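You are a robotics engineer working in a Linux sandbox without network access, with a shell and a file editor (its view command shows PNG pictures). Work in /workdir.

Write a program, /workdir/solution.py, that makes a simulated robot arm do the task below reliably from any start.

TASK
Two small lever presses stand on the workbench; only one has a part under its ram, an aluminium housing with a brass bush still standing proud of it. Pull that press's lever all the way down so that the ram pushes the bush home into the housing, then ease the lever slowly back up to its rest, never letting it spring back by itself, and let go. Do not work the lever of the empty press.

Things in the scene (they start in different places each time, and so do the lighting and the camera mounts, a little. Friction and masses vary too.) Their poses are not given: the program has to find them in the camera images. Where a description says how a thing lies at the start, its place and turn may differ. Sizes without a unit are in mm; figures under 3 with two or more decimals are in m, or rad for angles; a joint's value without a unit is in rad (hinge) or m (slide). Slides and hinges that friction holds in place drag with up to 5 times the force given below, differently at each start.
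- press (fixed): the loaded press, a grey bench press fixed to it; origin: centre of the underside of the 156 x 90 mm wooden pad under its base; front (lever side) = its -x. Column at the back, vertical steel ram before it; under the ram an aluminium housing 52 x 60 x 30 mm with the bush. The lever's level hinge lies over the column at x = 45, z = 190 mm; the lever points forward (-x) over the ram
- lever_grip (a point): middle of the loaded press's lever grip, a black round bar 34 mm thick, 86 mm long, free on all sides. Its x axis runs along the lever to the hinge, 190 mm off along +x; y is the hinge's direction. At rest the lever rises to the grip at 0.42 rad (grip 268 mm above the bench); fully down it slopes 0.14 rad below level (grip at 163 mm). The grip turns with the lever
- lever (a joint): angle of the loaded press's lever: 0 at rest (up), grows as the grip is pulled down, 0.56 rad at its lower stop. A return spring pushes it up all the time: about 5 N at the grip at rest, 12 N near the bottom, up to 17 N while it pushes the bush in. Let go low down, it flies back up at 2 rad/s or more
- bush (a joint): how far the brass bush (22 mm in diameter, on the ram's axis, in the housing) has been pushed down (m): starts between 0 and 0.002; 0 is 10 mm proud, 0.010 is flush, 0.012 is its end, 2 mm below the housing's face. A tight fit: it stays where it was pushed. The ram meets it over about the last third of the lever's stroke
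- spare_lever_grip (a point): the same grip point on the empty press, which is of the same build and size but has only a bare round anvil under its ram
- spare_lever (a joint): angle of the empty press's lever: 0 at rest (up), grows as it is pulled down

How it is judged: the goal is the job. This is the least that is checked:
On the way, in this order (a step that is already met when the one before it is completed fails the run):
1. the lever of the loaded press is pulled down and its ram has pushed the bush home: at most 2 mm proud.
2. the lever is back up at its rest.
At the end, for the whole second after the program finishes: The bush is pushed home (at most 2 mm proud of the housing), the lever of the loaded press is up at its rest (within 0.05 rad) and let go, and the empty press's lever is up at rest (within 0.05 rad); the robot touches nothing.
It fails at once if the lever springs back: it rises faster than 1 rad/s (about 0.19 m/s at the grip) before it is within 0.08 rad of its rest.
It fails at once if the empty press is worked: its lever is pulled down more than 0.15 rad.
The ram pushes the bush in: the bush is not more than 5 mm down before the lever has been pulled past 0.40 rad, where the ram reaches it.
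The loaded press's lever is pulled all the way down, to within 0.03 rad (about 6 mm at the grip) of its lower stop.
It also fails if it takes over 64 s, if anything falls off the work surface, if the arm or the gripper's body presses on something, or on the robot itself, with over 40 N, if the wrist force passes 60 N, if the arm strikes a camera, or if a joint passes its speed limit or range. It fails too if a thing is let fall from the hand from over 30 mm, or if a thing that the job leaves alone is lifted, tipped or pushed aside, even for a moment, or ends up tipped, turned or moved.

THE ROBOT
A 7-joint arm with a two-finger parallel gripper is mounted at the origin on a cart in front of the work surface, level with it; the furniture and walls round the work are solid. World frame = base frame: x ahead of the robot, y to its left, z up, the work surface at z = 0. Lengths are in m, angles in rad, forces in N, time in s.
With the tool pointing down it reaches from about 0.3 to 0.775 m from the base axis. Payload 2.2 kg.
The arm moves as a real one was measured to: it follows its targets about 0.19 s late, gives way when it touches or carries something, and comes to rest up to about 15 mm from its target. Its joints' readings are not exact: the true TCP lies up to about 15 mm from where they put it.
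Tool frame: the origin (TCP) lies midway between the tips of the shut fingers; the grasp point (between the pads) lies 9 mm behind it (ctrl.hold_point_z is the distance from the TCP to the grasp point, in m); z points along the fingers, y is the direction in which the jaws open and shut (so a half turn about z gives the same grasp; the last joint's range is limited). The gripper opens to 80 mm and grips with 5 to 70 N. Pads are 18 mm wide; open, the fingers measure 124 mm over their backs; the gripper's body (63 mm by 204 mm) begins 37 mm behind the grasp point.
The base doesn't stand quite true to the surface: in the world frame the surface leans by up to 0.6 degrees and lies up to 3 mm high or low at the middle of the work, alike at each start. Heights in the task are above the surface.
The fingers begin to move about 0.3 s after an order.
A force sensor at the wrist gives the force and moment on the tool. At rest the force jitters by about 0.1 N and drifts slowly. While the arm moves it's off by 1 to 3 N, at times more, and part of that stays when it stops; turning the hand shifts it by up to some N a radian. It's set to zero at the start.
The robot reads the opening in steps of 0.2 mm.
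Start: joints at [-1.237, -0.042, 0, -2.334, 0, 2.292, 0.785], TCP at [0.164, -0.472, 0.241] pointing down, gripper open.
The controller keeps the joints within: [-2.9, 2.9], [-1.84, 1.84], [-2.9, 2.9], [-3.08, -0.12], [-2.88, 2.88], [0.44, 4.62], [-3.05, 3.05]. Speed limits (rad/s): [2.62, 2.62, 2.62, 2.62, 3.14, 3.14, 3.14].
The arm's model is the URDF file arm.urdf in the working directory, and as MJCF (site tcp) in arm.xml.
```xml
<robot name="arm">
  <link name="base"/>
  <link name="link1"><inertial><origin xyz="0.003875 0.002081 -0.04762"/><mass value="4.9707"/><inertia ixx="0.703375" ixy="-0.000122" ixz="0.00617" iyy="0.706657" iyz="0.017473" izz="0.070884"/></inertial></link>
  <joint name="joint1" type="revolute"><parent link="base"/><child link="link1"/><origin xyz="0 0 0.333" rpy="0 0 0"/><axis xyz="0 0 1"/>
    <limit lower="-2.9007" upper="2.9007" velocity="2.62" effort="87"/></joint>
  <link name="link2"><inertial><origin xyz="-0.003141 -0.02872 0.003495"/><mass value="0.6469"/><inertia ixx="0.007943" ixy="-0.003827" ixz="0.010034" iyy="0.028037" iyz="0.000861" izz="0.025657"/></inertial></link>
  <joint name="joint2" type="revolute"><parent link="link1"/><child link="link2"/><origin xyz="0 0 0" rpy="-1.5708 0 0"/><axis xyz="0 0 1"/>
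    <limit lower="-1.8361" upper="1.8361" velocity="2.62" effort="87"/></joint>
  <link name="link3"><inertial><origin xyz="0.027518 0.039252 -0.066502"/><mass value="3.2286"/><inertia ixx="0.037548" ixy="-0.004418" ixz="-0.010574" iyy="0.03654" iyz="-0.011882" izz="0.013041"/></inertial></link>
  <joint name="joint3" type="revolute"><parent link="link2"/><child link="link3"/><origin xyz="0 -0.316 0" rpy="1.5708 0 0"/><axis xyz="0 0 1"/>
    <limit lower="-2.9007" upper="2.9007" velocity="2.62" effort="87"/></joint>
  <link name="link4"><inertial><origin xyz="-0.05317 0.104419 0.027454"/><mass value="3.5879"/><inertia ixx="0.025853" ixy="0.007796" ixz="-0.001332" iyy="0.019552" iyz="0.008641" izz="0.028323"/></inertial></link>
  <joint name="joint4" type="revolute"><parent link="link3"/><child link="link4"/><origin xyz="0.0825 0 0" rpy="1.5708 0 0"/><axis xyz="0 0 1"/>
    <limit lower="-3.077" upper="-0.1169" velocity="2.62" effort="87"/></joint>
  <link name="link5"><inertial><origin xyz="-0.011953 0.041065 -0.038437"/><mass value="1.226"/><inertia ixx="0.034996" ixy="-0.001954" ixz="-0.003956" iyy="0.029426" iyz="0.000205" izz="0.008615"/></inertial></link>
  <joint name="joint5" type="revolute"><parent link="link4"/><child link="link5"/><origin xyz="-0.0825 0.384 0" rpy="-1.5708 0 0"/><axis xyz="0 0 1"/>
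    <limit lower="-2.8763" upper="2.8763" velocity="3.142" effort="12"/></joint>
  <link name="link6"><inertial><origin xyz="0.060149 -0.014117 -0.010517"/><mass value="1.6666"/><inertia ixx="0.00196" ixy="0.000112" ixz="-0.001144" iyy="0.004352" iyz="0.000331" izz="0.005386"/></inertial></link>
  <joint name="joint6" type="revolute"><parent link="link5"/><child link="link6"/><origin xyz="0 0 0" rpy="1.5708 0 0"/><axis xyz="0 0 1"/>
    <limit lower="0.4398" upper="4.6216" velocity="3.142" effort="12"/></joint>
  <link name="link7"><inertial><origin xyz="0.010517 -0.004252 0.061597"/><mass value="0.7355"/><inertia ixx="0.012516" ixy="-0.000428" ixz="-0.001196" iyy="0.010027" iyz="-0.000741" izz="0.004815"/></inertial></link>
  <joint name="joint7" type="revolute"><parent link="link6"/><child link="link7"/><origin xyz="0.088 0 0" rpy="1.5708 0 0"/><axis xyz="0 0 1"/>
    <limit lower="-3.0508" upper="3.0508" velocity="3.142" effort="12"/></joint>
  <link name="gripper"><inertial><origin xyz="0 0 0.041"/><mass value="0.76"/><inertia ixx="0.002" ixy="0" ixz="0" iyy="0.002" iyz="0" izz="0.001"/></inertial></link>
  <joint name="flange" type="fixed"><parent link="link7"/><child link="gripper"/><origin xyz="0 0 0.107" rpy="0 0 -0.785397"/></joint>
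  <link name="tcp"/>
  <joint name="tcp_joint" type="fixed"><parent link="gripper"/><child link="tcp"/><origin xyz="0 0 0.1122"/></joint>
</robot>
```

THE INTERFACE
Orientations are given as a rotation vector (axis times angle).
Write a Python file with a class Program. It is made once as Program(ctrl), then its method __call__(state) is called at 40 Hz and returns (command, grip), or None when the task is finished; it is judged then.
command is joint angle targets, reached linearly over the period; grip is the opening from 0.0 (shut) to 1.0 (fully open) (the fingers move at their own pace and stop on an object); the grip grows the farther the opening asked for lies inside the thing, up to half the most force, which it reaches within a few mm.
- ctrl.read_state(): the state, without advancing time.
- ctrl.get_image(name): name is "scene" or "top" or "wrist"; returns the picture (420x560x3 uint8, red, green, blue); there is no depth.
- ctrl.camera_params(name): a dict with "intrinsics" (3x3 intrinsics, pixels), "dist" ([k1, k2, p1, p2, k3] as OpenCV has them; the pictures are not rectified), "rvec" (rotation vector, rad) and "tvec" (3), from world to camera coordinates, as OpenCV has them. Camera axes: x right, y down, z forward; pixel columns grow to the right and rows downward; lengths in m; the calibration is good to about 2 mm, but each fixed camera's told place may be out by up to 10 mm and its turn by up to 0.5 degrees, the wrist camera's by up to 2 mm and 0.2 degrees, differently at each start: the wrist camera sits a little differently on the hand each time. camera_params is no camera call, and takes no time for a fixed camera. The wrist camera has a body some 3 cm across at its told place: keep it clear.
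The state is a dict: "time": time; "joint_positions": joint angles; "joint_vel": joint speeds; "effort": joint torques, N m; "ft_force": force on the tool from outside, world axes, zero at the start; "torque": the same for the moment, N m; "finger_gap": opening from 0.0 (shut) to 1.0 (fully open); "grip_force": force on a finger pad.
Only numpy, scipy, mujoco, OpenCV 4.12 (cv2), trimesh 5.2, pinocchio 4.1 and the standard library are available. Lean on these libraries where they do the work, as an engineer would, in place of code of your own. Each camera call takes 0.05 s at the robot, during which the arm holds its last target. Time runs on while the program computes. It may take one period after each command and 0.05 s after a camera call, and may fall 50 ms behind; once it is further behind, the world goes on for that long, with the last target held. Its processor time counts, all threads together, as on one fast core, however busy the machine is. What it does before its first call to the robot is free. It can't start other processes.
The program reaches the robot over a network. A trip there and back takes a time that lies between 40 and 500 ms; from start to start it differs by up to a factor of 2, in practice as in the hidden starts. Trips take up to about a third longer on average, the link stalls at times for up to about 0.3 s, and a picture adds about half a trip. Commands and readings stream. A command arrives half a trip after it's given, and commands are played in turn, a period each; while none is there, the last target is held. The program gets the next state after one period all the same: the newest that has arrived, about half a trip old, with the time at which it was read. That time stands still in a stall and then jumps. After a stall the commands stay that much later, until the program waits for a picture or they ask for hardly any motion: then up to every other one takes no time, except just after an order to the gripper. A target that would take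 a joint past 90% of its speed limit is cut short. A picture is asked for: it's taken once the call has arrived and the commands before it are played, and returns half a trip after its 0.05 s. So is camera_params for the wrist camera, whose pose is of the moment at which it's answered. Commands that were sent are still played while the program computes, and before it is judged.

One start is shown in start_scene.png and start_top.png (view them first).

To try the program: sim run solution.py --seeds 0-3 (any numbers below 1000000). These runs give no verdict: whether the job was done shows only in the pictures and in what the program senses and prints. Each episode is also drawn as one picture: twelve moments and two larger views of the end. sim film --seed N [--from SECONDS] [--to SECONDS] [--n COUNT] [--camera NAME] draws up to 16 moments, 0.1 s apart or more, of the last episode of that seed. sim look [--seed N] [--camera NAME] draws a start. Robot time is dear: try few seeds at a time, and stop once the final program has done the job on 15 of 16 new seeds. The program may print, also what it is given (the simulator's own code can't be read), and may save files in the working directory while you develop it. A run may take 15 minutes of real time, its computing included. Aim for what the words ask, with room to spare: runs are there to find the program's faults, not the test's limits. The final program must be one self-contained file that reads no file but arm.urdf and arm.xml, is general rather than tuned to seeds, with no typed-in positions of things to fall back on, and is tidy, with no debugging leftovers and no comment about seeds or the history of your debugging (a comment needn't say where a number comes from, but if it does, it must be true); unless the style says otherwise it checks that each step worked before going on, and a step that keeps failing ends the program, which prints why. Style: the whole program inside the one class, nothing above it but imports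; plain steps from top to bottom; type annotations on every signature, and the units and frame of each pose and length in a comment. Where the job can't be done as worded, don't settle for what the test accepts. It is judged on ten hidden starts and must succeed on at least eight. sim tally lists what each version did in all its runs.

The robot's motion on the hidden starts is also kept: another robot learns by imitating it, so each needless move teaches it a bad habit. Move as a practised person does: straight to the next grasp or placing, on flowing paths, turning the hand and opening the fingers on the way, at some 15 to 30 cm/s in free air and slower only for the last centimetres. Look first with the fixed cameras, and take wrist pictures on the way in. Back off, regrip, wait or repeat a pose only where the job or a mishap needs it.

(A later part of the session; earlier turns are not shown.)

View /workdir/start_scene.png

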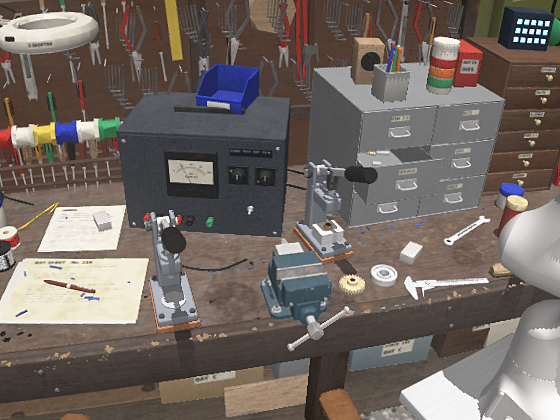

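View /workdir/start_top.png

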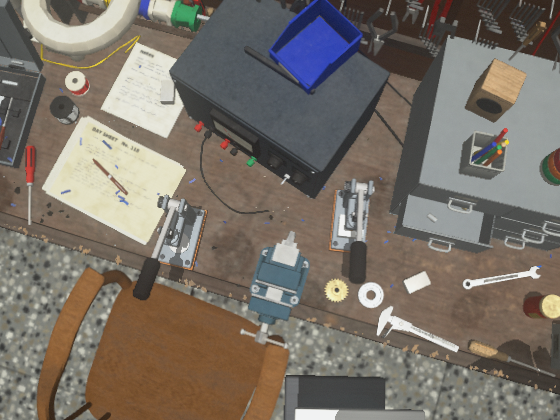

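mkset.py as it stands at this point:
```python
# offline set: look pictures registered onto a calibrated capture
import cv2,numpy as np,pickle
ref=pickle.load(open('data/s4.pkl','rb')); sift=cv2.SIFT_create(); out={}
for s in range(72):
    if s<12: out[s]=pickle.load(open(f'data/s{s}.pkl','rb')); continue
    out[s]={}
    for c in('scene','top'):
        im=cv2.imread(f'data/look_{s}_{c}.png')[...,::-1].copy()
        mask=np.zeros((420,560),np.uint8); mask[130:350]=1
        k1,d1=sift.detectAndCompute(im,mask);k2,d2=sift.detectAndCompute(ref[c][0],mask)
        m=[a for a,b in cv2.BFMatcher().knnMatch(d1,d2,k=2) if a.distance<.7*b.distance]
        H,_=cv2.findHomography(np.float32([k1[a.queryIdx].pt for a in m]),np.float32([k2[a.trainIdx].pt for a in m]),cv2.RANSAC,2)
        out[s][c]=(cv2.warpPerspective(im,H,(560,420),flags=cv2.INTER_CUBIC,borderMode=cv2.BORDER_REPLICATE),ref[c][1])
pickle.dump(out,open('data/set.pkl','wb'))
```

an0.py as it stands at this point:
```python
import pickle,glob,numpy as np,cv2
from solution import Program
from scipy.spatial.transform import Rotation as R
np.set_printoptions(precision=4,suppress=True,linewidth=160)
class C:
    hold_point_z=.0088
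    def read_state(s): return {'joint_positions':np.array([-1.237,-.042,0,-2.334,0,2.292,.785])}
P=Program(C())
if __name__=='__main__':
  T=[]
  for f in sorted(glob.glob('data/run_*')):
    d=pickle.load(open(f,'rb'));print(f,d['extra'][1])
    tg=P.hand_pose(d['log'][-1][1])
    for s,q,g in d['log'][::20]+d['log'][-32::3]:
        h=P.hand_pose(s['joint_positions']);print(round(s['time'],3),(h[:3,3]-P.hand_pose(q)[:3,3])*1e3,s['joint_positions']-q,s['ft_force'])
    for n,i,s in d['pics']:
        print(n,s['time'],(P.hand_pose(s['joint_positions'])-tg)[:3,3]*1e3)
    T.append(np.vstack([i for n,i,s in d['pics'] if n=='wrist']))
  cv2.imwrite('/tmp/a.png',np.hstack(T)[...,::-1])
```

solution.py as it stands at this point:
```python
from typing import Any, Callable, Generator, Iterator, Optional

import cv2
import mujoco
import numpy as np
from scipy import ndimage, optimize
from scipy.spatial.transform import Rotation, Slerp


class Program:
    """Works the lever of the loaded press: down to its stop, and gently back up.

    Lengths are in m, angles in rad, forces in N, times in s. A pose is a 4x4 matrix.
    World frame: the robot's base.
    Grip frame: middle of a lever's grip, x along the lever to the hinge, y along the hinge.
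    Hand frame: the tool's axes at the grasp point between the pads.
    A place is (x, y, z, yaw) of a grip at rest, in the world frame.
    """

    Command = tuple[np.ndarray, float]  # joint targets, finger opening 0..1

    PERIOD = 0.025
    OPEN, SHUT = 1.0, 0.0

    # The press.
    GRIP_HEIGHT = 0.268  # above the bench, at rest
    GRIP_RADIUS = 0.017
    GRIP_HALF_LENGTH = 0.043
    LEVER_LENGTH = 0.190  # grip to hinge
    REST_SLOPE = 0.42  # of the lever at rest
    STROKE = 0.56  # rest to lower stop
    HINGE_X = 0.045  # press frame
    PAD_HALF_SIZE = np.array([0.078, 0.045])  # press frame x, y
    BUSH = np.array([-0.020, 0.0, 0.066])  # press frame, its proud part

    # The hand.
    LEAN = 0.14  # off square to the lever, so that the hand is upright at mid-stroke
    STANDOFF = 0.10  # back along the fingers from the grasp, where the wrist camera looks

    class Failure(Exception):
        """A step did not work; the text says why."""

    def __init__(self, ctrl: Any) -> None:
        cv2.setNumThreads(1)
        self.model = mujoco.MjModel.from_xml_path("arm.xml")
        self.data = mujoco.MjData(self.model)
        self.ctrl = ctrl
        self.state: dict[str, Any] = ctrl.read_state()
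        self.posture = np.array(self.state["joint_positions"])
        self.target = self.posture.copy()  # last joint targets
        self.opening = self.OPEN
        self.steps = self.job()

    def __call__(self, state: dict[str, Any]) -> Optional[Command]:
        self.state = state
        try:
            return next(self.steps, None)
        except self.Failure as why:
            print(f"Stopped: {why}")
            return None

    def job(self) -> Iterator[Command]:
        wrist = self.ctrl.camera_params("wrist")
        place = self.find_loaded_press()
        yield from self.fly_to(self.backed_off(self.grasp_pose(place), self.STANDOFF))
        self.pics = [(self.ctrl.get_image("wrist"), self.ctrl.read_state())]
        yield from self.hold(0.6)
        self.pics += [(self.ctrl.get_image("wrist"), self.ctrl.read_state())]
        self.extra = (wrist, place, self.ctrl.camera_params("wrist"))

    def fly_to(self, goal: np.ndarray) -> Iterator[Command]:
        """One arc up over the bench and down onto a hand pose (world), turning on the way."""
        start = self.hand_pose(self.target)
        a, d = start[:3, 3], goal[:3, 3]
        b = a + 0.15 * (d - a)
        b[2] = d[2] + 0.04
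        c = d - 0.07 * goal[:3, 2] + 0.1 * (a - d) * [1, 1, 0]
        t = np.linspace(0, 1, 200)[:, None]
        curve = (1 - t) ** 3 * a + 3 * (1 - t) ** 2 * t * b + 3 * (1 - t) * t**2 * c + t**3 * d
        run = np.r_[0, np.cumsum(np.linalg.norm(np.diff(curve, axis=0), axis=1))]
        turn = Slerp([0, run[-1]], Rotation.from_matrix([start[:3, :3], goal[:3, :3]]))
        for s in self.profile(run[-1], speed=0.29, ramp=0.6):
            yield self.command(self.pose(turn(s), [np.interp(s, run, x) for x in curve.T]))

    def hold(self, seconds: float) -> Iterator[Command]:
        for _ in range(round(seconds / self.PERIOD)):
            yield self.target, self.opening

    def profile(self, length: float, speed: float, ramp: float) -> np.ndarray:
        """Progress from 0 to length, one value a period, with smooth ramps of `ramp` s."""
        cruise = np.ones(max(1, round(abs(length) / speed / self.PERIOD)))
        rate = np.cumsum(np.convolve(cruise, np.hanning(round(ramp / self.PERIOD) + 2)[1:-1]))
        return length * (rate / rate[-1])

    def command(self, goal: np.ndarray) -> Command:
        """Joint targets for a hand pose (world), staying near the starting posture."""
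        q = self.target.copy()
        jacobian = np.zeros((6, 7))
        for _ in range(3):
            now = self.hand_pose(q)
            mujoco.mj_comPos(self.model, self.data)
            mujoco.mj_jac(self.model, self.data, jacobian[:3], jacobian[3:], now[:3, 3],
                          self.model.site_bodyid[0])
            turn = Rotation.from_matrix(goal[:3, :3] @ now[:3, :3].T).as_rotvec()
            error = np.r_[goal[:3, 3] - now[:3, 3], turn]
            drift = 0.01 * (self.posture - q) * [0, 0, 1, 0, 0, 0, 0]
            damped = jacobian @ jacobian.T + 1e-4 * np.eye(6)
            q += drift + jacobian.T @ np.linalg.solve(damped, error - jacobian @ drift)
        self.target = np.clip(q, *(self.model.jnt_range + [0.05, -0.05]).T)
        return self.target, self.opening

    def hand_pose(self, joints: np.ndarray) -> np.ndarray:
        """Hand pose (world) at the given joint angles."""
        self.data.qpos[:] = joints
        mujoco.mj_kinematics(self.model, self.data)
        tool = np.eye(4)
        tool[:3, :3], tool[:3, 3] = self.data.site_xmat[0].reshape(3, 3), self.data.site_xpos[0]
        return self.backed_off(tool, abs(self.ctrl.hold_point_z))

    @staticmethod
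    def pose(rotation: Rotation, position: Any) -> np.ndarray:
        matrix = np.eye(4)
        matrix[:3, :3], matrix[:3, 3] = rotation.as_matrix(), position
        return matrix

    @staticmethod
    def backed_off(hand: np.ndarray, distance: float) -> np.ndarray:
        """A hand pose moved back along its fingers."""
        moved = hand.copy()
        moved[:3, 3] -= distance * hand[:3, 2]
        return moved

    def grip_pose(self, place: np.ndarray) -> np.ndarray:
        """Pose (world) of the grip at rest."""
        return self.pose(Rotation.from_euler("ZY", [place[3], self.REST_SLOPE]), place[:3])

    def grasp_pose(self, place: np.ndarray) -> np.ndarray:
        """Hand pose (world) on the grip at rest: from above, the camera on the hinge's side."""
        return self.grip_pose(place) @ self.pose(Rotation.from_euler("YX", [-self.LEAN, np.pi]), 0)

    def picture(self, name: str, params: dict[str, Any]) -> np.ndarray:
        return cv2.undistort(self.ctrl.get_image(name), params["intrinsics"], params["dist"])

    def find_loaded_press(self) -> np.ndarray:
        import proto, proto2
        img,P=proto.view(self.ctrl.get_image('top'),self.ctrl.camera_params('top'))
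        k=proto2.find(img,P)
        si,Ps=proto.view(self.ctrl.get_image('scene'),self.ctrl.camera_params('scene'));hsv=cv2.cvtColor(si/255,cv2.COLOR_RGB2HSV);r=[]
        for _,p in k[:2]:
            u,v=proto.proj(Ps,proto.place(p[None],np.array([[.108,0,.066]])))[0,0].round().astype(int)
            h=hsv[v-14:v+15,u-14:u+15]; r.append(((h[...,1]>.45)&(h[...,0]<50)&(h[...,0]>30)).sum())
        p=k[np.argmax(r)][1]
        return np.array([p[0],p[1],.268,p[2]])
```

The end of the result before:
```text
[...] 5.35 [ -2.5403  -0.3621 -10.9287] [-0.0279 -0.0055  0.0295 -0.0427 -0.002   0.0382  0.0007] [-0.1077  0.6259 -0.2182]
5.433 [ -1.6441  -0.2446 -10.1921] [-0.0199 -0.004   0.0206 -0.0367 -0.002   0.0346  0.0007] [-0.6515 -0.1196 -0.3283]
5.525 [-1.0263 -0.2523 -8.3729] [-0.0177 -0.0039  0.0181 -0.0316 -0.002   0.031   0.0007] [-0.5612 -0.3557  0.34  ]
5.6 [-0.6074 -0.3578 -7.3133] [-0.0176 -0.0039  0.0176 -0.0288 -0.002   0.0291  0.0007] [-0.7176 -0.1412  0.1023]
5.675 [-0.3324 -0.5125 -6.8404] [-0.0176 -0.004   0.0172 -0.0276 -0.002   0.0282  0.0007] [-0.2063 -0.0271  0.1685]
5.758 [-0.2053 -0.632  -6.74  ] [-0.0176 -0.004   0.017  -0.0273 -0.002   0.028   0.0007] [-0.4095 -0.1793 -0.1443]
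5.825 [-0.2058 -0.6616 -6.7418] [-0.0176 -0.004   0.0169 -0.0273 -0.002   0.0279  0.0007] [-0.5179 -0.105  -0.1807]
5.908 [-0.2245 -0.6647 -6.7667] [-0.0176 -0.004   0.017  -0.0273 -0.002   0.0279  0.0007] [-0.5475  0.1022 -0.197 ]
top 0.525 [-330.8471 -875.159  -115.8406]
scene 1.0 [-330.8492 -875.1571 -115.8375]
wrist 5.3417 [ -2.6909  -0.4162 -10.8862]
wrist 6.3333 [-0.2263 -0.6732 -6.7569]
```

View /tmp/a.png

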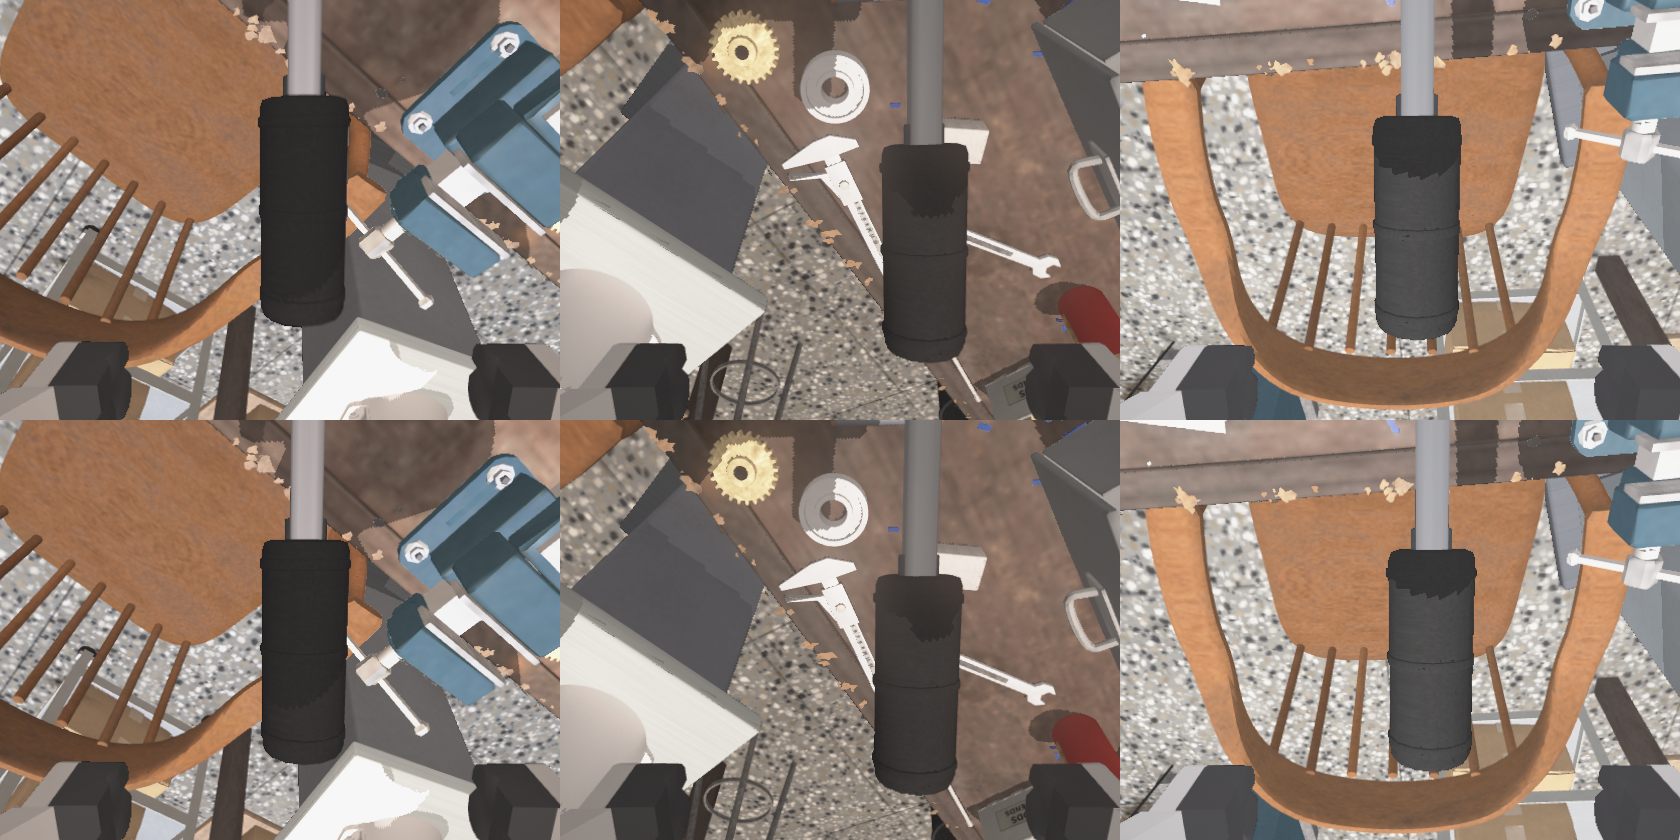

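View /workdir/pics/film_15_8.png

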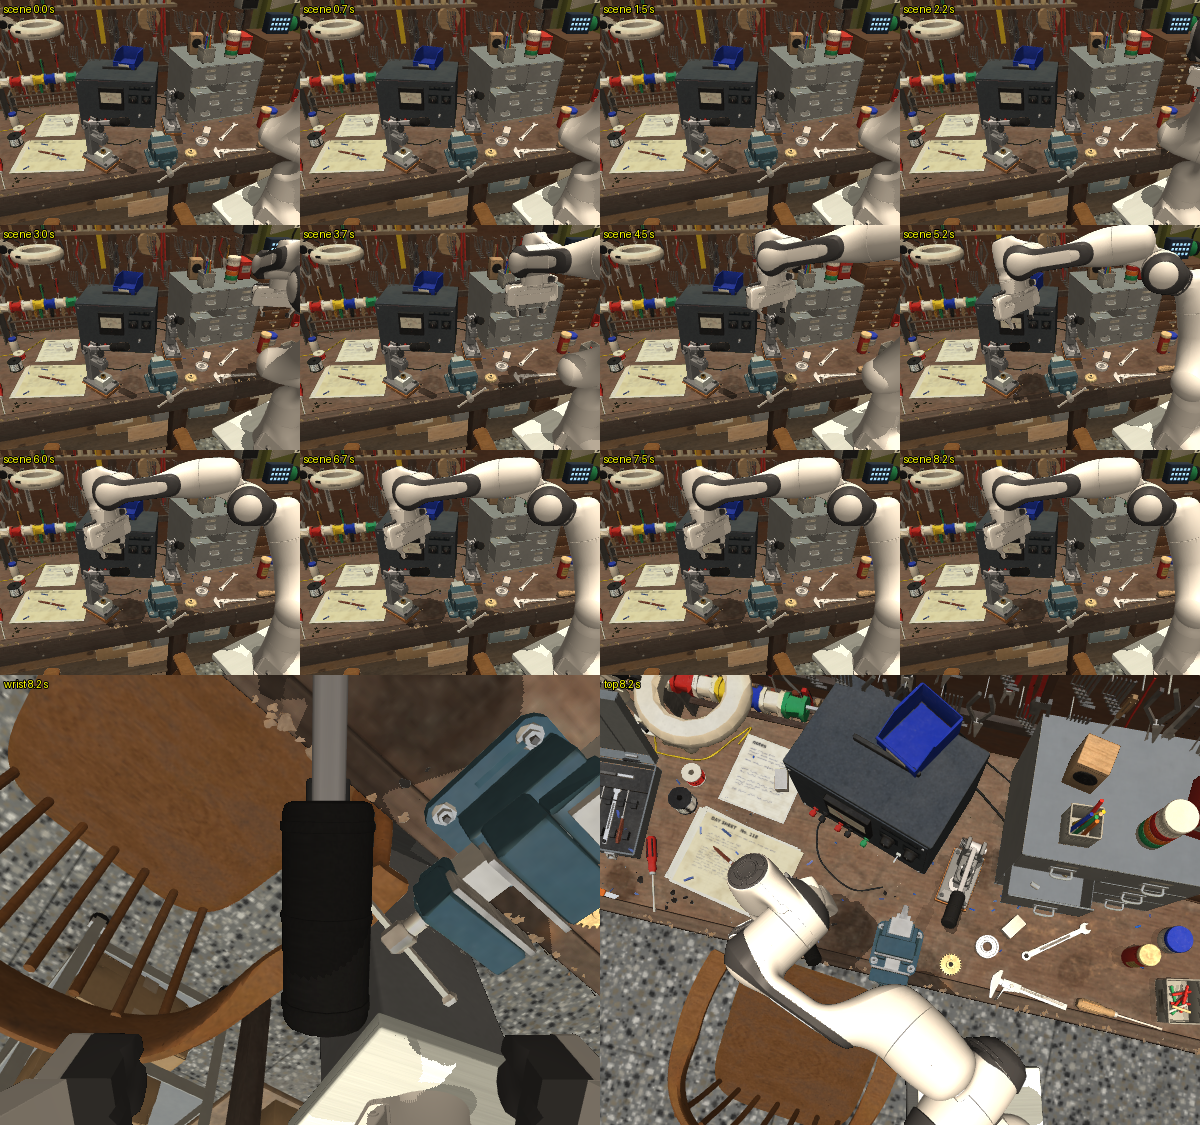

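```bash
cd /workdir; cat > an1.py <<'E'
from an0 import *
import mujoco
import matplotlib; 
E
python -c "import matplotlib; print('mpl')"; cat > an1.py <<'E'
from an0 import *
import mujoco
for f in sorted(glob.glob('data/run_*')):
    d=pickle.load(open(f,'rb'))
    for s,q,g in [d['log'][0],d['log'][-1]]:
        P.data.qpos[:]=s['joint_positions'];mujoco.mj_forward(P.model,P.data)
        print(q-s['joint_positions'],s['effort']-P.data.qfrc_bias)
    L=d['log'][:-24]
    t=np.array([s['time'] for s,_,_ in L]);Q=np.array([s['joint_positions'] for s,_,_ in L]);V=np.array([s['joint_vel'] for s,_,_ in L]);U=np.array([q for _,q,_ in L])
    print(np.diff(t).round(3)[:60])
E
python an1.py
```

```text
[ 0. -0.  0. -0. -0. -0. -0.] [ 0.1235 -0.499   0.113   0.2603 -0.0097  0.0425  0.0994]
[ 0.0175  0.0057 -0.0179  0.0293  0.0035 -0.0296 -0.0199] [ 1.1258 -1.0105 -0.1819  1.612   0.1877 -0.7679 -0.3273]
[1.042 0.025 0.025 0.025 0.025 0.025 0.008 0.025 0.042 0.025 0.025 0.033 0.025 0.008 0.017 0.025 0.033 0.042 0.025 0.025 0.017 0.017 0.025 0.025 0.025 0.017
 0.025 0.05  0.017 0.025 0.025 0.025 0.008 0.025 0.05  0.017 0.025 0.033 0.025 0.008 0.025 0.025 0.042 0.017 0.025 0.033 0.025 0.    0.    0.    0.    0.
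 0.    0.    0.    0.    0.242 0.025 0.025 0.025]
[ 0. -0.  0.  0. -0. -0. -0.] [ 0.1157 -0.4915  0.1178  0.2697 -0.008   0.0435  0.1029]
[ 0.0178  0.0028 -0.0184  0.0151 -0.0137 -0.0051 -0.0175] [ 0.8626 -0.8424 -0.7653  1.5898 -0.8072  0.1775 -0.3184]
[0.783 0.008 0.025 0.042 0.025 0.017 0.025 0.025 0.033 0.025 0.025 0.025 0.008 0.025 0.017 0.05  0.025 0.025 0.025 0.025 0.025 0.025 0.025 0.025 0.025 0.025
 0.025 0.025 0.008 0.    0.067 0.025 0.025 0.025 0.025 0.025 0.025 0.017 0.025 0.025 0.033 0.025 0.025 0.025 0.025 0.025 0.025 0.025 0.017 0.033 0.025 0.025
 0.017 0.033 0.025 0.025 0.025 0.025 0.017 0.025]
[ 0. -0.  0. -0. -0. -0.  0.] [ 0.1152 -0.4958  0.1159  0.2646 -0.0117  0.0419  0.103 ]
[ 0.0176  0.004  -0.0169  0.0273  0.002  -0.0279 -0.0007] [ 1.1074 -1.1709 -0.1716  1.8057  0.1852 -0.625   0.0847]
[1.025 0.025 0.025 0.033 0.025 0.033 0.025 0.025 0.017 0.017 0.025 0.033 0.033 0.025 0.017 0.025 0.033 0.025 0.008 0.025 0.025 0.042 0.008 0.025 0.033 0.025
 0.025 0.025 0.025 0.025 0.008 0.025 0.05  0.017 0.008 0.025 0.042 0.017 0.008 0.025 0.058 0.025 0.025 0.008 0.025 0.042 0.025 0.025 0.025 0.008 0.025 0.033
 0.033 0.025 0.033 0.025 0.008 0.025 0.033 0.025]
Traceback (most recent call last):
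  File "<string>", line 1, in <module>
    import matplotlib; print('mpl')
    ^^^^^^^^^^^^^^^^^
ModuleNotFoundError: No module named 'matplotlib'
```

```bash
cd /workdir; cat > solution.py <<'E'
from typing import Any, Generator, Iterator, Optional

import cv2
import mujoco
import numpy as np
from scipy import ndimage, optimize
from scipy.spatial.transform import Rotation, Slerp


class Program:
    """Works the lever of the loaded press: down to its stop, and gently back up.

    Lengths are in m, angles in rad, forces in N, times in s. A pose is a 4x4 matrix.
    World frame: the robot's base.
    Press frame: under the middle of the wooden pad, x from the lever's side to the column, z up.
    Grip frame: middle of the lever's grip, x along the lever to the hinge, y along the hinge.
    Hand frame: the tool's axes at the grasp point between the pads.
    A place is (x, y, z, yaw) of a grip at rest, in the world frame.
    A projection is the 3x4 matrix from the world frame to an undistorted picture's pixels.
    """

    Command = tuple[np.ndarray, float]  # joint targets, finger opening 0..1

    PERIOD = 0.025
    TRIES = 3

    # The press.
    GRIP_HEIGHT = 0.268  # above the bench, at rest
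    GRIP_RADIUS = 0.017
    GRIP_HALF_LENGTH = 0.043
    LEVER_LENGTH = 0.190  # grip to hinge
    REST_SLOPE = 0.42  # of the lever at rest
    STROKE = 0.56  # from rest to the lower stop
    HINGE_X = 0.045  # press frame
    PAD_HALF_SIZE = (0.078, 0.045)  # press frame x, y
    BUSH = (-0.020, 0.0, 0.066)  # press frame, middle of its proud part
    REST_LOAD, FULL_LOAD = 5.0, 17.0  # the lever's push at the grip: at rest, and at most

    # The robot.
    OPEN, SHUT = 1.0, 0.0
    FULL_GAP = 0.080  # between the open fingers
    STIFFNESS = 900.0  # N/m, how the hand gives way from its target
    LEAN = 0.14  # of the hand off square to the lever, so that it is upright at mid-stroke
    STANDOFF = 0.10  # back along the fingers from the grasp, where the wrist camera looks from

    class Failure(Exception):
        """A step did not work; the text says why."""

    def __init__(self, ctrl: Any) -> None:
        cv2.setNumThreads(1)
        self.model = mujoco.MjModel.from_xml_path("arm.xml")
        self.data = mujoco.MjData(self.model)
        self.ctrl = ctrl
        self.state: dict[str, Any] = ctrl.read_state()
        self.target = np.array(self.state["joint_positions"])  # the latest joint targets
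        self.opening = self.OPEN  # the latest order to the fingers
        self.force_zero = np.zeros(3)  # world, what the wrist sensor reads with the hand free
        self.steps = self.job()

    def __call__(self, state: dict[str, Any]) -> Optional[Command]:
        self.state = state
        try:
            return next(self.steps, None)
        except self.Failure as why:
            print(f"Stopped: {why}")
            return None

    # ---------------------------------------------------------------- the job

    def job(self) -> Iterator[Command]:
        wrist = self.ctrl.camera_params("wrist")
        mount = self.extrinsics(wrist) @ self.hand()  # hand frame to wrist camera frame
        place, bush = self.find_loaded_press()
        yield from self.fly_to(self.backed_off(self.grasp_pose(place), self.STANDOFF))
        yield from self.hold(0.25)
        place = self.sight_grip(place, wrist, mount)
        self.extra = (wrist, place, bush)
        grasp = self.grasp_pose(place)
        self.force_zero = self.state["ft_force"]
        yield from self.slide_to(grasp)
        self.opening = self.SHUT
        yield from self.hold(1.2)
        self.ctrl.get_image("wrist")
        held = self.hand()
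        print("grasp error", (np.linalg.inv(grasp) @ held)[:3, 3], self.state["finger_gap"], self.state["grip_force"])
        end = self.LEVER_LENGTH * self.STROKE + 28 / self.STIFFNESS
        for travel in self.profile(end, 0.07, 0.6):
            yield self.command(self.on_arc(place, held, travel))
        yield from self.hold(1.0)
        self.ctrl.get_image("wrist")
        for back in self.profile(end, 0.06, 0.6):
            yield self.command(self.on_arc(place, held, end - back))
        yield from self.hold(0.6)
        self.ctrl.get_image("wrist")
        self.opening = self.OPEN
        yield from self.hold(0.1)
        self.ctrl.get_image("scene")
        yield from self.hold(0.5)
        yield from self.slide_to(self.backed_off(held, self.STANDOFF))

    def on_arc(self, place: np.ndarray, held: np.ndarray, travel: float) -> np.ndarray:
        """Hand target (world) `travel` m along the stroke from the hand pose `held` (world).

        The target leads the lever by as much as the arm gives way under the lever's load.
        """
        first = self.REST_LOAD / self.STIFFNESS
        last = self.FULL_LOAD / self.STIFFNESS + self.LEVER_LENGTH * self.STROKE
        angle = np.interp(travel, [first, last], [0.0, self.STROKE])
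        lead = travel - self.LEVER_LENGTH * angle
        turn = Rotation.from_euler("Y", -angle)
        hinge = np.array([self.LEVER_LENGTH, 0.0, 0.0])  # grip frame
        swing = self.pose(turn, hinge - turn.apply(hinge + [0.0, 0.0, lead]))
        grip = self.grip_pose(place)
        return grip @ swing @ np.linalg.inv(grip) @ held

    # ---------------------------------------------------------------- moving

    def fly_to(self, goal: np.ndarray) -> Iterator[Command]:
        """One arc up over the bench and down onto a hand pose (world), turning on the way."""
        start = self.hand_pose(self.target)
        a, d = start[:3, 3], goal[:3, 3]  # a, b, c, d: world, control points of a Bezier curve
        b = np.r_[(a + 0.15 * (d - a))[:2], d[2] + 0.04]
        c = d - 0.07 * goal[:3, 2] + 0.1 * (a - d) * [1, 1, 0]
        t = np.linspace(0, 1, 200)[:, None]
        curve = (1 - t) ** 3 * a + 3 * (1 - t) ** 2 * t * b + 3 * (1 - t) * t**2 * c + t**3 * d
        run = np.r_[0, np.cumsum(np.linalg.norm(np.diff(curve, axis=0), axis=1))]
        turn = Slerp([0, run[-1]], Rotation.from_matrix([start[:3, :3], goal[:3, :3]]))
        for s in self.profile(run[-1], speed=0.28, ramp=0.7):
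            yield self.command(self.pose(turn(s), [np.interp(s, run, x) for x in curve.T]))

    def slide_to(self, goal: np.ndarray) -> Iterator[Command]:
        """A short straight move to a hand pose (world)."""
        start = self.hand_pose(self.target)
        shift = goal[:3, 3] - start[:3, 3]
        turn = Slerp([0, 1], Rotation.from_matrix([start[:3, :3], goal[:3, :3]]))
        for s in self.profile(1.0, speed=0.17 / max(np.linalg.norm(shift), 0.01), ramp=0.5):
            yield self.command(self.pose(turn(s), start[:3, 3] + s * shift))

    def hold(self, seconds: float) -> Iterator[Command]:
        for _ in range(round(seconds / self.PERIOD)):
            yield self.target, self.opening

    def profile(self, length: float, speed: float, ramp: float) -> np.ndarray:
        """Progress from 0 to `length`, one value a period, with smooth ramps of `ramp` s."""
        cruise = np.ones(max(1, round(abs(length) / speed / self.PERIOD)))
        done = np.cumsum(np.convolve(cruise, np.hanning(round(ramp / self.PERIOD) + 2)[1:-1]))
        return length * (done / done[-1])

    def command(self, goal: np.ndarray) -> Command:
        """The command for a hand pose (world) near the last one; the elbow is drawn upright."""
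        q = self.target.copy()
        jacobian = np.zeros((6, 7))
        for _ in range(3):
            now = self.hand_pose(q)
            mujoco.mj_comPos(self.model, self.data)
            body = self.model.site_bodyid[0]
            mujoco.mj_jac(self.model, self.data, jacobian[:3], jacobian[3:], now[:3, 3], body)
            turn = Rotation.from_matrix(goal[:3, :3] @ now[:3, :3].T).as_rotvec()
            error = np.r_[goal[:3, 3] - now[:3, 3], turn]
            drift = -0.01 * q[2] * np.eye(7)[2]
            damped = jacobian @ jacobian.T + 1e-4 * np.eye(6)
            q += drift + jacobian.T @ np.linalg.solve(damped, error - jacobian @ drift)
        self.target = np.clip(q, *(self.model.jnt_range + [0.05, -0.05]).T)
        return self.target, self.opening

    # ---------------------------------------------------------------- poses

    def hand(self) -> np.ndarray:
        """Hand pose (world) by the latest readings."""
        return self.hand_pose(self.state["joint_positions"])

    def hand_pose(self, joints: np.ndarray) -> np.ndarray:
        """Hand pose (world) at the given joint angles."""
        self.data.qpos[:] = joints
        mujoco.mj_kinematics(self.model, self.data)
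        tool = np.eye(4)
        tool[:3, :3], tool[:3, 3] = self.data.site_xmat[0].reshape(3, 3), self.data.site_xpos[0]
        return self.backed_off(tool, self.ctrl.hold_point_z)

    def grip_pose(self, place: np.ndarray) -> np.ndarray:
        """Pose (world) of the grip at rest."""
        return self.pose(Rotation.from_euler("ZY", [place[3], self.REST_SLOPE]), place[:3])

    def grasp_pose(self, place: np.ndarray) -> np.ndarray:
        """Hand pose (world) on the grip at rest: from above, the camera on the hinge's side."""
        return self.grip_pose(place) @ self.pose(Rotation.from_euler("YX", [-self.LEAN, np.pi]), 0)

    @staticmethod
    def pose(rotation: Rotation, position: Any) -> np.ndarray:
        matrix = np.eye(4)
        matrix[:3, :3], matrix[:3, 3] = rotation.as_matrix(), position
        return matrix

    @staticmethod
    def backed_off(hand: np.ndarray, distance: float) -> np.ndarray:
        """A hand pose (world) moved back along its fingers."""
        moved = hand.copy()
        moved[:3, 3] -= distance * hand[:3, 2]
        return moved

    # ---------------------------------------------------------------- seeing

    def find_loaded_press(self) -> tuple[np.ndarray, np.ndarray]:
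        """The place of the press with brass under its ram, and that brass's pixels."""
        for _ in range(self.TRIES):
            places = self.find_presses(*self.fixed_view("top"))
            scene = self.fixed_view("scene")
            found = [(place, self.brass_pixels(*scene, place)) for place in places]
            found.sort(key=lambda press: -len(press[1]))
            counts = [len(pixels) for _, pixels in found] + [0, 0]
            if counts[0] >= max(12, 2 * counts[1]):
                return found[0]
        raise self.Failure(f"{len(places)} presses seen, but not just one with a bush in it")

    def find_presses(self, picture: np.ndarray, projection: np.ndarray) -> list[np.ndarray]:
        """Places where the top picture shows a black grip, a bright bar and a wooden pad."""
        grey = picture.mean(axis=2, dtype=np.float32) + 10
        light = np.log(grey)
        warmth = (picture[..., 0].astype(np.float32) - picture[..., 2]) / grey
        wood = cv2.morphologyEx(warmth, cv2.MORPH_TOPHAT, np.ones((7, 7)))
        wood = cv2.GaussianBlur(cv2.dilate(np.clip(wood - 0.1, 0, 0.4), np.ones((3, 3))), (0, 0), 1)

        # Probe points, press frame.
        along = np.linspace(-0.034, 0.034, 5)
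        on_grip = self.lever_points(along, [-0.012, 0, 0.012])
        round_grip = np.r_[self.lever_points(along, [-0.022, 0.022]),
                           self.lever_points([-0.052, 0.054], [-0.004, 0.004])]
        on_bar = self.lever_points(np.linspace(0.056, self.LEVER_LENGTH, 10), [-0.003, 0.003])
        sides = [(t, side) for t in np.linspace(-1, 1, 9) for side in (-1, 1)]
        ends = [(end, t) for t in np.linspace(-0.75, 0.75, 4) for end in (-1, 1)]
        on_pad = np.pad(np.array(sides + ends) * self.PAD_HALF_SIZE, ((0, 0), (0, 1)),
                        constant_values=0.005)

        def best(places: np.ndarray) -> tuple[float, np.ndarray]:
            grip, rim, bar, pad = (
                self.sample(image, self.project(projection, self.in_world(places, points)))
                for image, points in
                ((light, on_grip), (light, round_grip), (light, on_bar), (wood, on_pad)))
            dark = (grip.mean(1) + grip.std(1))[:, None]
            score = (np.clip(rim - dark, -0.5, 0.7).mean(1) + 4 * pad.mean(1)
                     + np.clip(bar - dark, -0.5, 1.8).mean(1) - bar.std(1))
            return score.max(), places[score.argmax()]

        # Dark spots within reach, each tried at every turn and a few shifts along the lever.
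        spots = cv2.GaussianBlur(light, (0, 0), 14) - cv2.GaussianBlur(light, (0, 0), 5)
        rows, columns = np.nonzero((spots == ndimage.maximum_filter(spots, 15)) & (spots > 0.15))
        plane = np.c_[projection[:, :2], projection[:, 2:] @ [self.GRIP_HEIGHT, 1]]
        seeds = self.project(np.linalg.inv(plane), np.c_[columns, rows])  # world x, y
        yaw, shift = np.meshgrid(np.radians(np.arange(-180, 180, 3)), np.linspace(-0.03, 0.03, 5))
        fan = np.stack([shift * np.cos(yaw), shift * np.sin(yaw), 0 * yaw, yaw], -1).reshape(-1, 4)
        rough = [best(fan + [x, y, self.GRIP_HEIGHT, 0])
                 for x, y in seeds if 0.25 < np.hypot(x, y) < 0.8]

        grid = np.mgrid[-2:3, -2:3, 0:1, -2:3].reshape(4, -1).T * [1, 1, 1, 8]
        fine = []
        for score, place in sorted(rough, key=lambda fit: -fit[0])[:8]:
            for step in (0.004, 0.004, 0.002, 0.001):
                score, place = best(place + step * grid)
            fine.append((score, place))
        presses: list[np.ndarray] = []
        for score, place in sorted(fine, key=lambda fit: -fit[0]):
            if score > 1.3 and all(np.linalg.norm((place - p)[:2]) > 0.1 for p in presses):
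                presses.append(place)
        return presses

    def brass_pixels(self, picture: np.ndarray, projection: np.ndarray,
                     place: np.ndarray) -> np.ndarray:
        """Pixels (column, row) of the largest patch of brass under the ram of a press."""
        centre = self.project(projection, self.in_world(place[None], np.array([self.BUSH])))[0, 0]
        hsv = cv2.cvtColor(picture.astype(np.float32) / 255, cv2.COLOR_RGB2HSV)
        near = cv2.circle(np.zeros(picture.shape[:2], np.uint8), centre.astype(int), 17, 255, -1)
        patches, count = ndimage.label(cv2.inRange(hsv, (30, 0.4, 0.2), (52, 1, 1)) & near)
        largest = 1 + np.bincount(patches.ravel(), minlength=2)[1:].argmax()
        return np.argwhere(patches == largest)[:, ::-1]

    def sight_grip(self, place: np.ndarray, wrist: dict[str, Any],
                   mount: np.ndarray) -> Optional[np.ndarray]:
        """The place, made exact by the grip's outline in a wrist picture; None if it won't fit."""
        grey = self.picture("wrist", wrist).mean(axis=2, dtype=np.float32)
        self.state = self.ctrl.read_state()
        view = mount @ np.linalg.inv(self.hand())  # world frame to camera frame
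        projection = wrist["intrinsics"] @ view[:3]

        # Rings round the grip's two chamfered ends, grip frame.
        turn = np.linspace(0, 2 * np.pi, 32, endpoint=False)
        rings = np.array([(end * (self.GRIP_HALF_LENGTH - inset), r * np.cos(t), r * np.sin(t))
                          for inset, r in ((0.003, self.GRIP_RADIUS), (0, self.GRIP_RADIUS - 0.003))
                          for end in (-1, 1) for t in turn])

        def drawn(guess: np.ndarray) -> np.ndarray:
            return self.project(projection @ self.grip_pose(guess), rings)

        # Slide the expected outline to where it is evenly dark inside and lighter all round.
        hull = cv2.convexHull(drawn(place).astype(np.int32))
        corner = hull.min(axis=(0, 1)) - 10
        inside = np.zeros((hull.max(axis=(0, 1)) + 10 - corner)[::-1], np.float32)
        cv2.fillConvexPoly(inside, hull - corner, 1.0)
        rim = cv2.dilate(inside, np.ones((19, 19))) - inside
        margin = 60  # pixels, lets the outline run off the picture
        light = np.pad(np.log(np.minimum(grey, 100) + 10), margin, mode="edge")
        match = cv2.matchTemplate(light, rim / rim.sum() - inside / inside.sum(), cv2.TM_CCORR)
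        shift = np.array(cv2.minMaxLoc(match)[3]) - margin - corner  # pixels
        depth = view[2] @ np.r_[place[:3], 1]
        fit = place + np.r_[shift * depth / wrist["intrinsics"][0, 0] @ view[:2, :3], 0]

        # Fit the outline to the dark-to-light edges across it.
        smooth = cv2.GaussianBlur(np.sqrt(grey), (0, 0), 0.8)
        for reach in (16, 8, 4):  # pixels
            points, normals = self.outline(drawn(fit))
            offsets = np.arange(-reach, reach + 0.1, 0.5)
            across = self.sample(smooth, points[:, None] + offsets[:, None] * normals[:, None])
            rise = np.gradient(across, axis=1) / across**2
            edges = (points * normals).sum(1) + offsets[rise.argmax(1)]
            result = optimize.least_squares(
                lambda guess: (drawn(guess) @ normals.T).max(0) - edges, fit,
                x_scale=[0.001, 0.001, 0.003, 0.01], loss="soft_l1", f_scale=0.7, max_nfev=12)
            fit = result.x
        self.quality = np.mean(np.abs(result.fun) < 2), drawn(fit)
        good = np.mean(np.abs(result.fun) < 2) > 0.65 and np.linalg.norm((fit - place)[:3]) < 0.05
        return fit if good and abs(fit[3] - place[3]) < 0.15 else None

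    @staticmethod
    def outline(pixels: np.ndarray) -> tuple[np.ndarray, np.ndarray]:
        """Evenly spaced points (pixels) round the pixels' convex hull, and its outward normals."""
        hull = cv2.convexHull(pixels.astype(np.float32))[:, 0]
        sides = np.roll(hull, -1, axis=0) - hull
        lengths = np.linalg.norm(sides, axis=1)
        ends = np.cumsum(lengths)
        run = np.linspace(0, ends[-1], 120, endpoint=False)
        side = np.searchsorted(ends, run, side="right")
        tangents = sides[side] / lengths[side, None]
        points = hull[side] + (run - (ends - lengths)[side])[:, None] * tangents
        return points, tangents[:, ::-1] * [1, -1]

    def lever_points(self, along: Any, across: Any) -> np.ndarray:
        """A grid of grip-frame x and y values on the lever at rest, as press-frame points."""
        x, y = (grid.ravel() for grid in np.meshgrid(along, across))
        return np.c_[self.HINGE_X + (x - self.LEVER_LENGTH) * np.cos(self.REST_SLOPE), y,
                     self.GRIP_HEIGHT - x * np.sin(self.REST_SLOPE)]

    def in_world(self, places: np.ndarray, points: np.ndarray) -> np.ndarray:
        """Press-frame points in the world frame, for each of the places."""
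        x, y, z = (points - self.lever_points(0, 0)).T
        cos, sin = np.cos(places[:, 3:]), np.sin(places[:, 3:])
        return places[:, None, :3] + np.stack([cos * x - sin * y, sin * x + cos * y, z + 0 * cos], -1)

    def fixed_view(self, name: str) -> tuple[np.ndarray, np.ndarray]:
        """A fixed camera's undistorted picture, and its projection."""
        params = self.ctrl.camera_params(name)
        return self.picture(name, params), params["intrinsics"] @ self.extrinsics(params)[:3]

    def picture(self, name: str, params: dict[str, Any]) -> np.ndarray:
        return cv2.undistort(self.ctrl.get_image(name), params["intrinsics"], params["dist"])

    def extrinsics(self, params: dict[str, Any]) -> np.ndarray:
        """The transform from the world frame to a camera's frame."""
        return self.pose(Rotation.from_rotvec(params["rvec"]), params["tvec"])

    @staticmethod
    def project(matrix: np.ndarray, points: np.ndarray) -> np.ndarray:
        flat = cv2.perspectiveTransform(points.reshape(1, -1, points.shape[-1]).astype(float), matrix)
        return flat.reshape(*points.shape[:-1], 2)

    @staticmethod
    def sample(image: np.ndarray, pixels: np.ndarray) -> np.ndarray:
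        return cv2.remap(image, pixels.astype(np.float32), None, cv2.INTER_LINEAR,
                         borderMode=cv2.BORDER_REPLICATE)
E
cat > offl.py <<'E'
import pickle,glob,numpy as np,cv2,time,sys
from solution import Program
np.set_printoptions(precision=4,suppress=True,linewidth=160)
class C:
    hold_point_z=.0088
    st={'joint_positions':np.array([-1.237,-.042,0,-2.334,0,2.292,.785])}
    def read_state(s): return s.st
    def get_image(s,n): return s.d[n][0]
    def camera_params(s,n): return s.d[n][1]
c=C();P=Program(c)
if 'fixed' in sys.argv:
  S=pickle.load(open('data/set.pkl','rb'));T=[];out=[]
  for s,d in S.items():
    c.d=d;t=time.process_time();img,pr=P.fixed_view('top');pl=P.find_presses(img,pr);sc=P.fixed_view('scene')
    n=[len(P.brass_pixels(*sc,p)) for p in pl];out.append(f'{s}:{n}');p=pl[np.argmax(n)]
    u,v=P.project(pr,P.in_world(p[None],P.lever_points(.07,0)))[0,0].astype(int)
    im=cv2.resize(img,None,fx=2,fy=2)
    for q in P.project(pr,P.in_world(p[None],np.r_[P.lever_points([-.043,.043],[-.017,.017]),P.lever_points([.1,.19],0)]))[0]: cv2.circle(im,(q*2+1).astype(int),2,(255,0,0),-1)
    T.append(im[2*v-130:2*v+130,2*u-100:2*u+100][::1])
  print(*out,time.process_time()-t);cv2.imwrite('/tmp/b.png',np.vstack([np.hstack(T[i:i+12]) for i in range(0,72,12)])[...,::-1])
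if 'wrist' in sys.argv:
  T=[];rng=np.random.default_rng(0)
  for f in sorted(glob.glob('data/run_*')):
    d=pickle.load(open(f,'rb'));w=d['par']['wrist'];mount=P.extrinsics(w)@P.hand_pose(d['log'][0][0]['joint_positions'])
    ps={n:(i,d['par'][n]) for n,i,s in d['pics'][::-1]};c.d=ps;place=P.find_loaded_press()[0]
    for n,i,s in [p for p in d['pics'] if p[0]=='wrist'][:2 if len(d['pics'])==4 else 1]:
        c.d={'wrist':(i,w)};c.st=s;t=time.process_time();r=P.sight_grip(place,w,mount);t=time.process_time()-t
        im=P.picture('wrist',w);cv2.polylines(im,[cv2.convexHull((P.quality[1]*16).astype(np.int32))],True,(0,255,0),1,cv2.LINE_AA,4);qq=P.quality[0]
        rs=[P.sight_grip(place+rng.uniform(-1,1,4)*[.015,.015,.012,.07],w,mount) for _ in range(10)]
        print(f,r,r-place,round(qq,2),round(t,3),sum(x is None for x in rs),np.abs([x-r for x in rs if x is not None]).max(0))
    T.append(im[:,150:450])
  T+=[0*T[0]]*(-len(T)%6);cv2.imwrite('/tmp/a.png',np.vstack([np.hstack(T[i:i+6]) for i in range(0,len(T),6)])[...,::-1])
E
python offl.py fixed wrist
```

View /tmp/a.png

View /tmp/b.png

```text
0:[0, 44] 1:[44, 0, 0] 2:[0, 61] 3:[42, 0, 0] 4:[44, 0, 0] 5:[0, 39] 6:[45, 0] 7:[38, 0, 1, 0] 8:[0, 46, 0] 9:[39, 0] 10:[0, 39] 11:[49, 0] 12:[0, 38, 0] 13:[0, 40] 14:[0, 34] 15:[61, 0] 16:[0, 38] 17:[0, 57] 18:[45, 0] 19:[43, 0, 0, 0] 20:[0, 39] 21:[0, 43, 0] 22:[0, 31] 23:[66, 0] 24:[0, 33, 0] 25:[52, 1] 26:[53, 0] 27:[0, 42, 0] 28:[41, 0] 29:[63, 0] 30:[0, 51, 136, 0] 31:[0, 37] 32:[35, 0] 33:[0, 32] 34:[47, 0] 35:[44, 0] 36:[51, 0] 37:[0, 30, 0] 38:[57, 0] 39:[0, 29] 40:[0, 40] 41:[47, 0] 42:[58, 0] 43:[38, 0, 0, 0] 44:[63, 0, 0] 45:[52, 0] 46:[36, 0, 0] 47:[45, 0, 0] 48:[0, 57] 49:[0, 45] 50:[0, 41] 51:[0, 34] 52:[54, 0] 53:[36, 0] 54:[0, 37] 55:[32, 0] 56:[39, 2] 57:[0, 51, 0] 58:[0, 36] 59:[0, 35] 60:[34, 0] 61:[0, 36, 0] 62:[0, 43, 33] 63:[0, 44] 64:[0, 39] 65:[0, 32] 66:[0, 36, 0, 0] 67:[0, 37] 68:[0, 54, 0] 69:[43, 0, 0] 70:[55, 0] 71:[57, 0] 0.061035026999999964
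Traceback (most recent call last):
  File "/workdir/offl.py", line 20, in <module>
    print(*out,time.process_time()-t);cv2.imwrite('/tmp/b.png',np.vstack([np.hstack(T[i:i+12]) for i in range(0,72,12)])[...,::-1])
                                                               ~~~~~~~~~^^^^^^^^^^^^^^^^^^^^^^^^^^^^^^^^^^^^^^^^^^^^^^^^
ValueError: all the input array dimensions except for the concatenation axis must match exactly, but along dimension 1, the array at index 0 has size 2400 and the array at index 2 has size 2332
```

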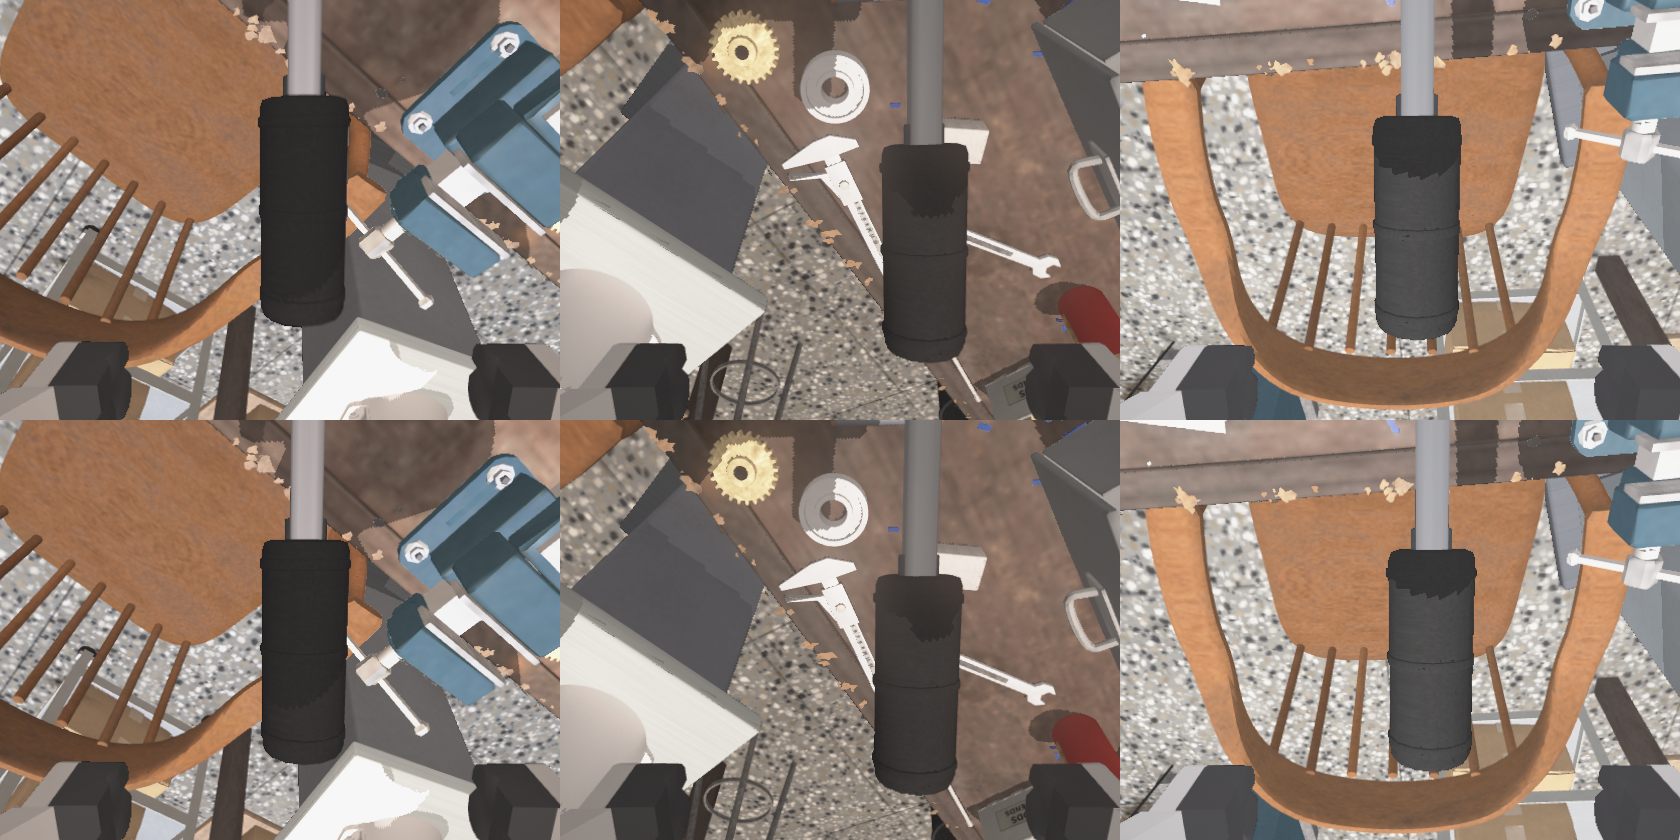

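```text
The path /tmp/b.png does not exist. Please provide a valid path.
```

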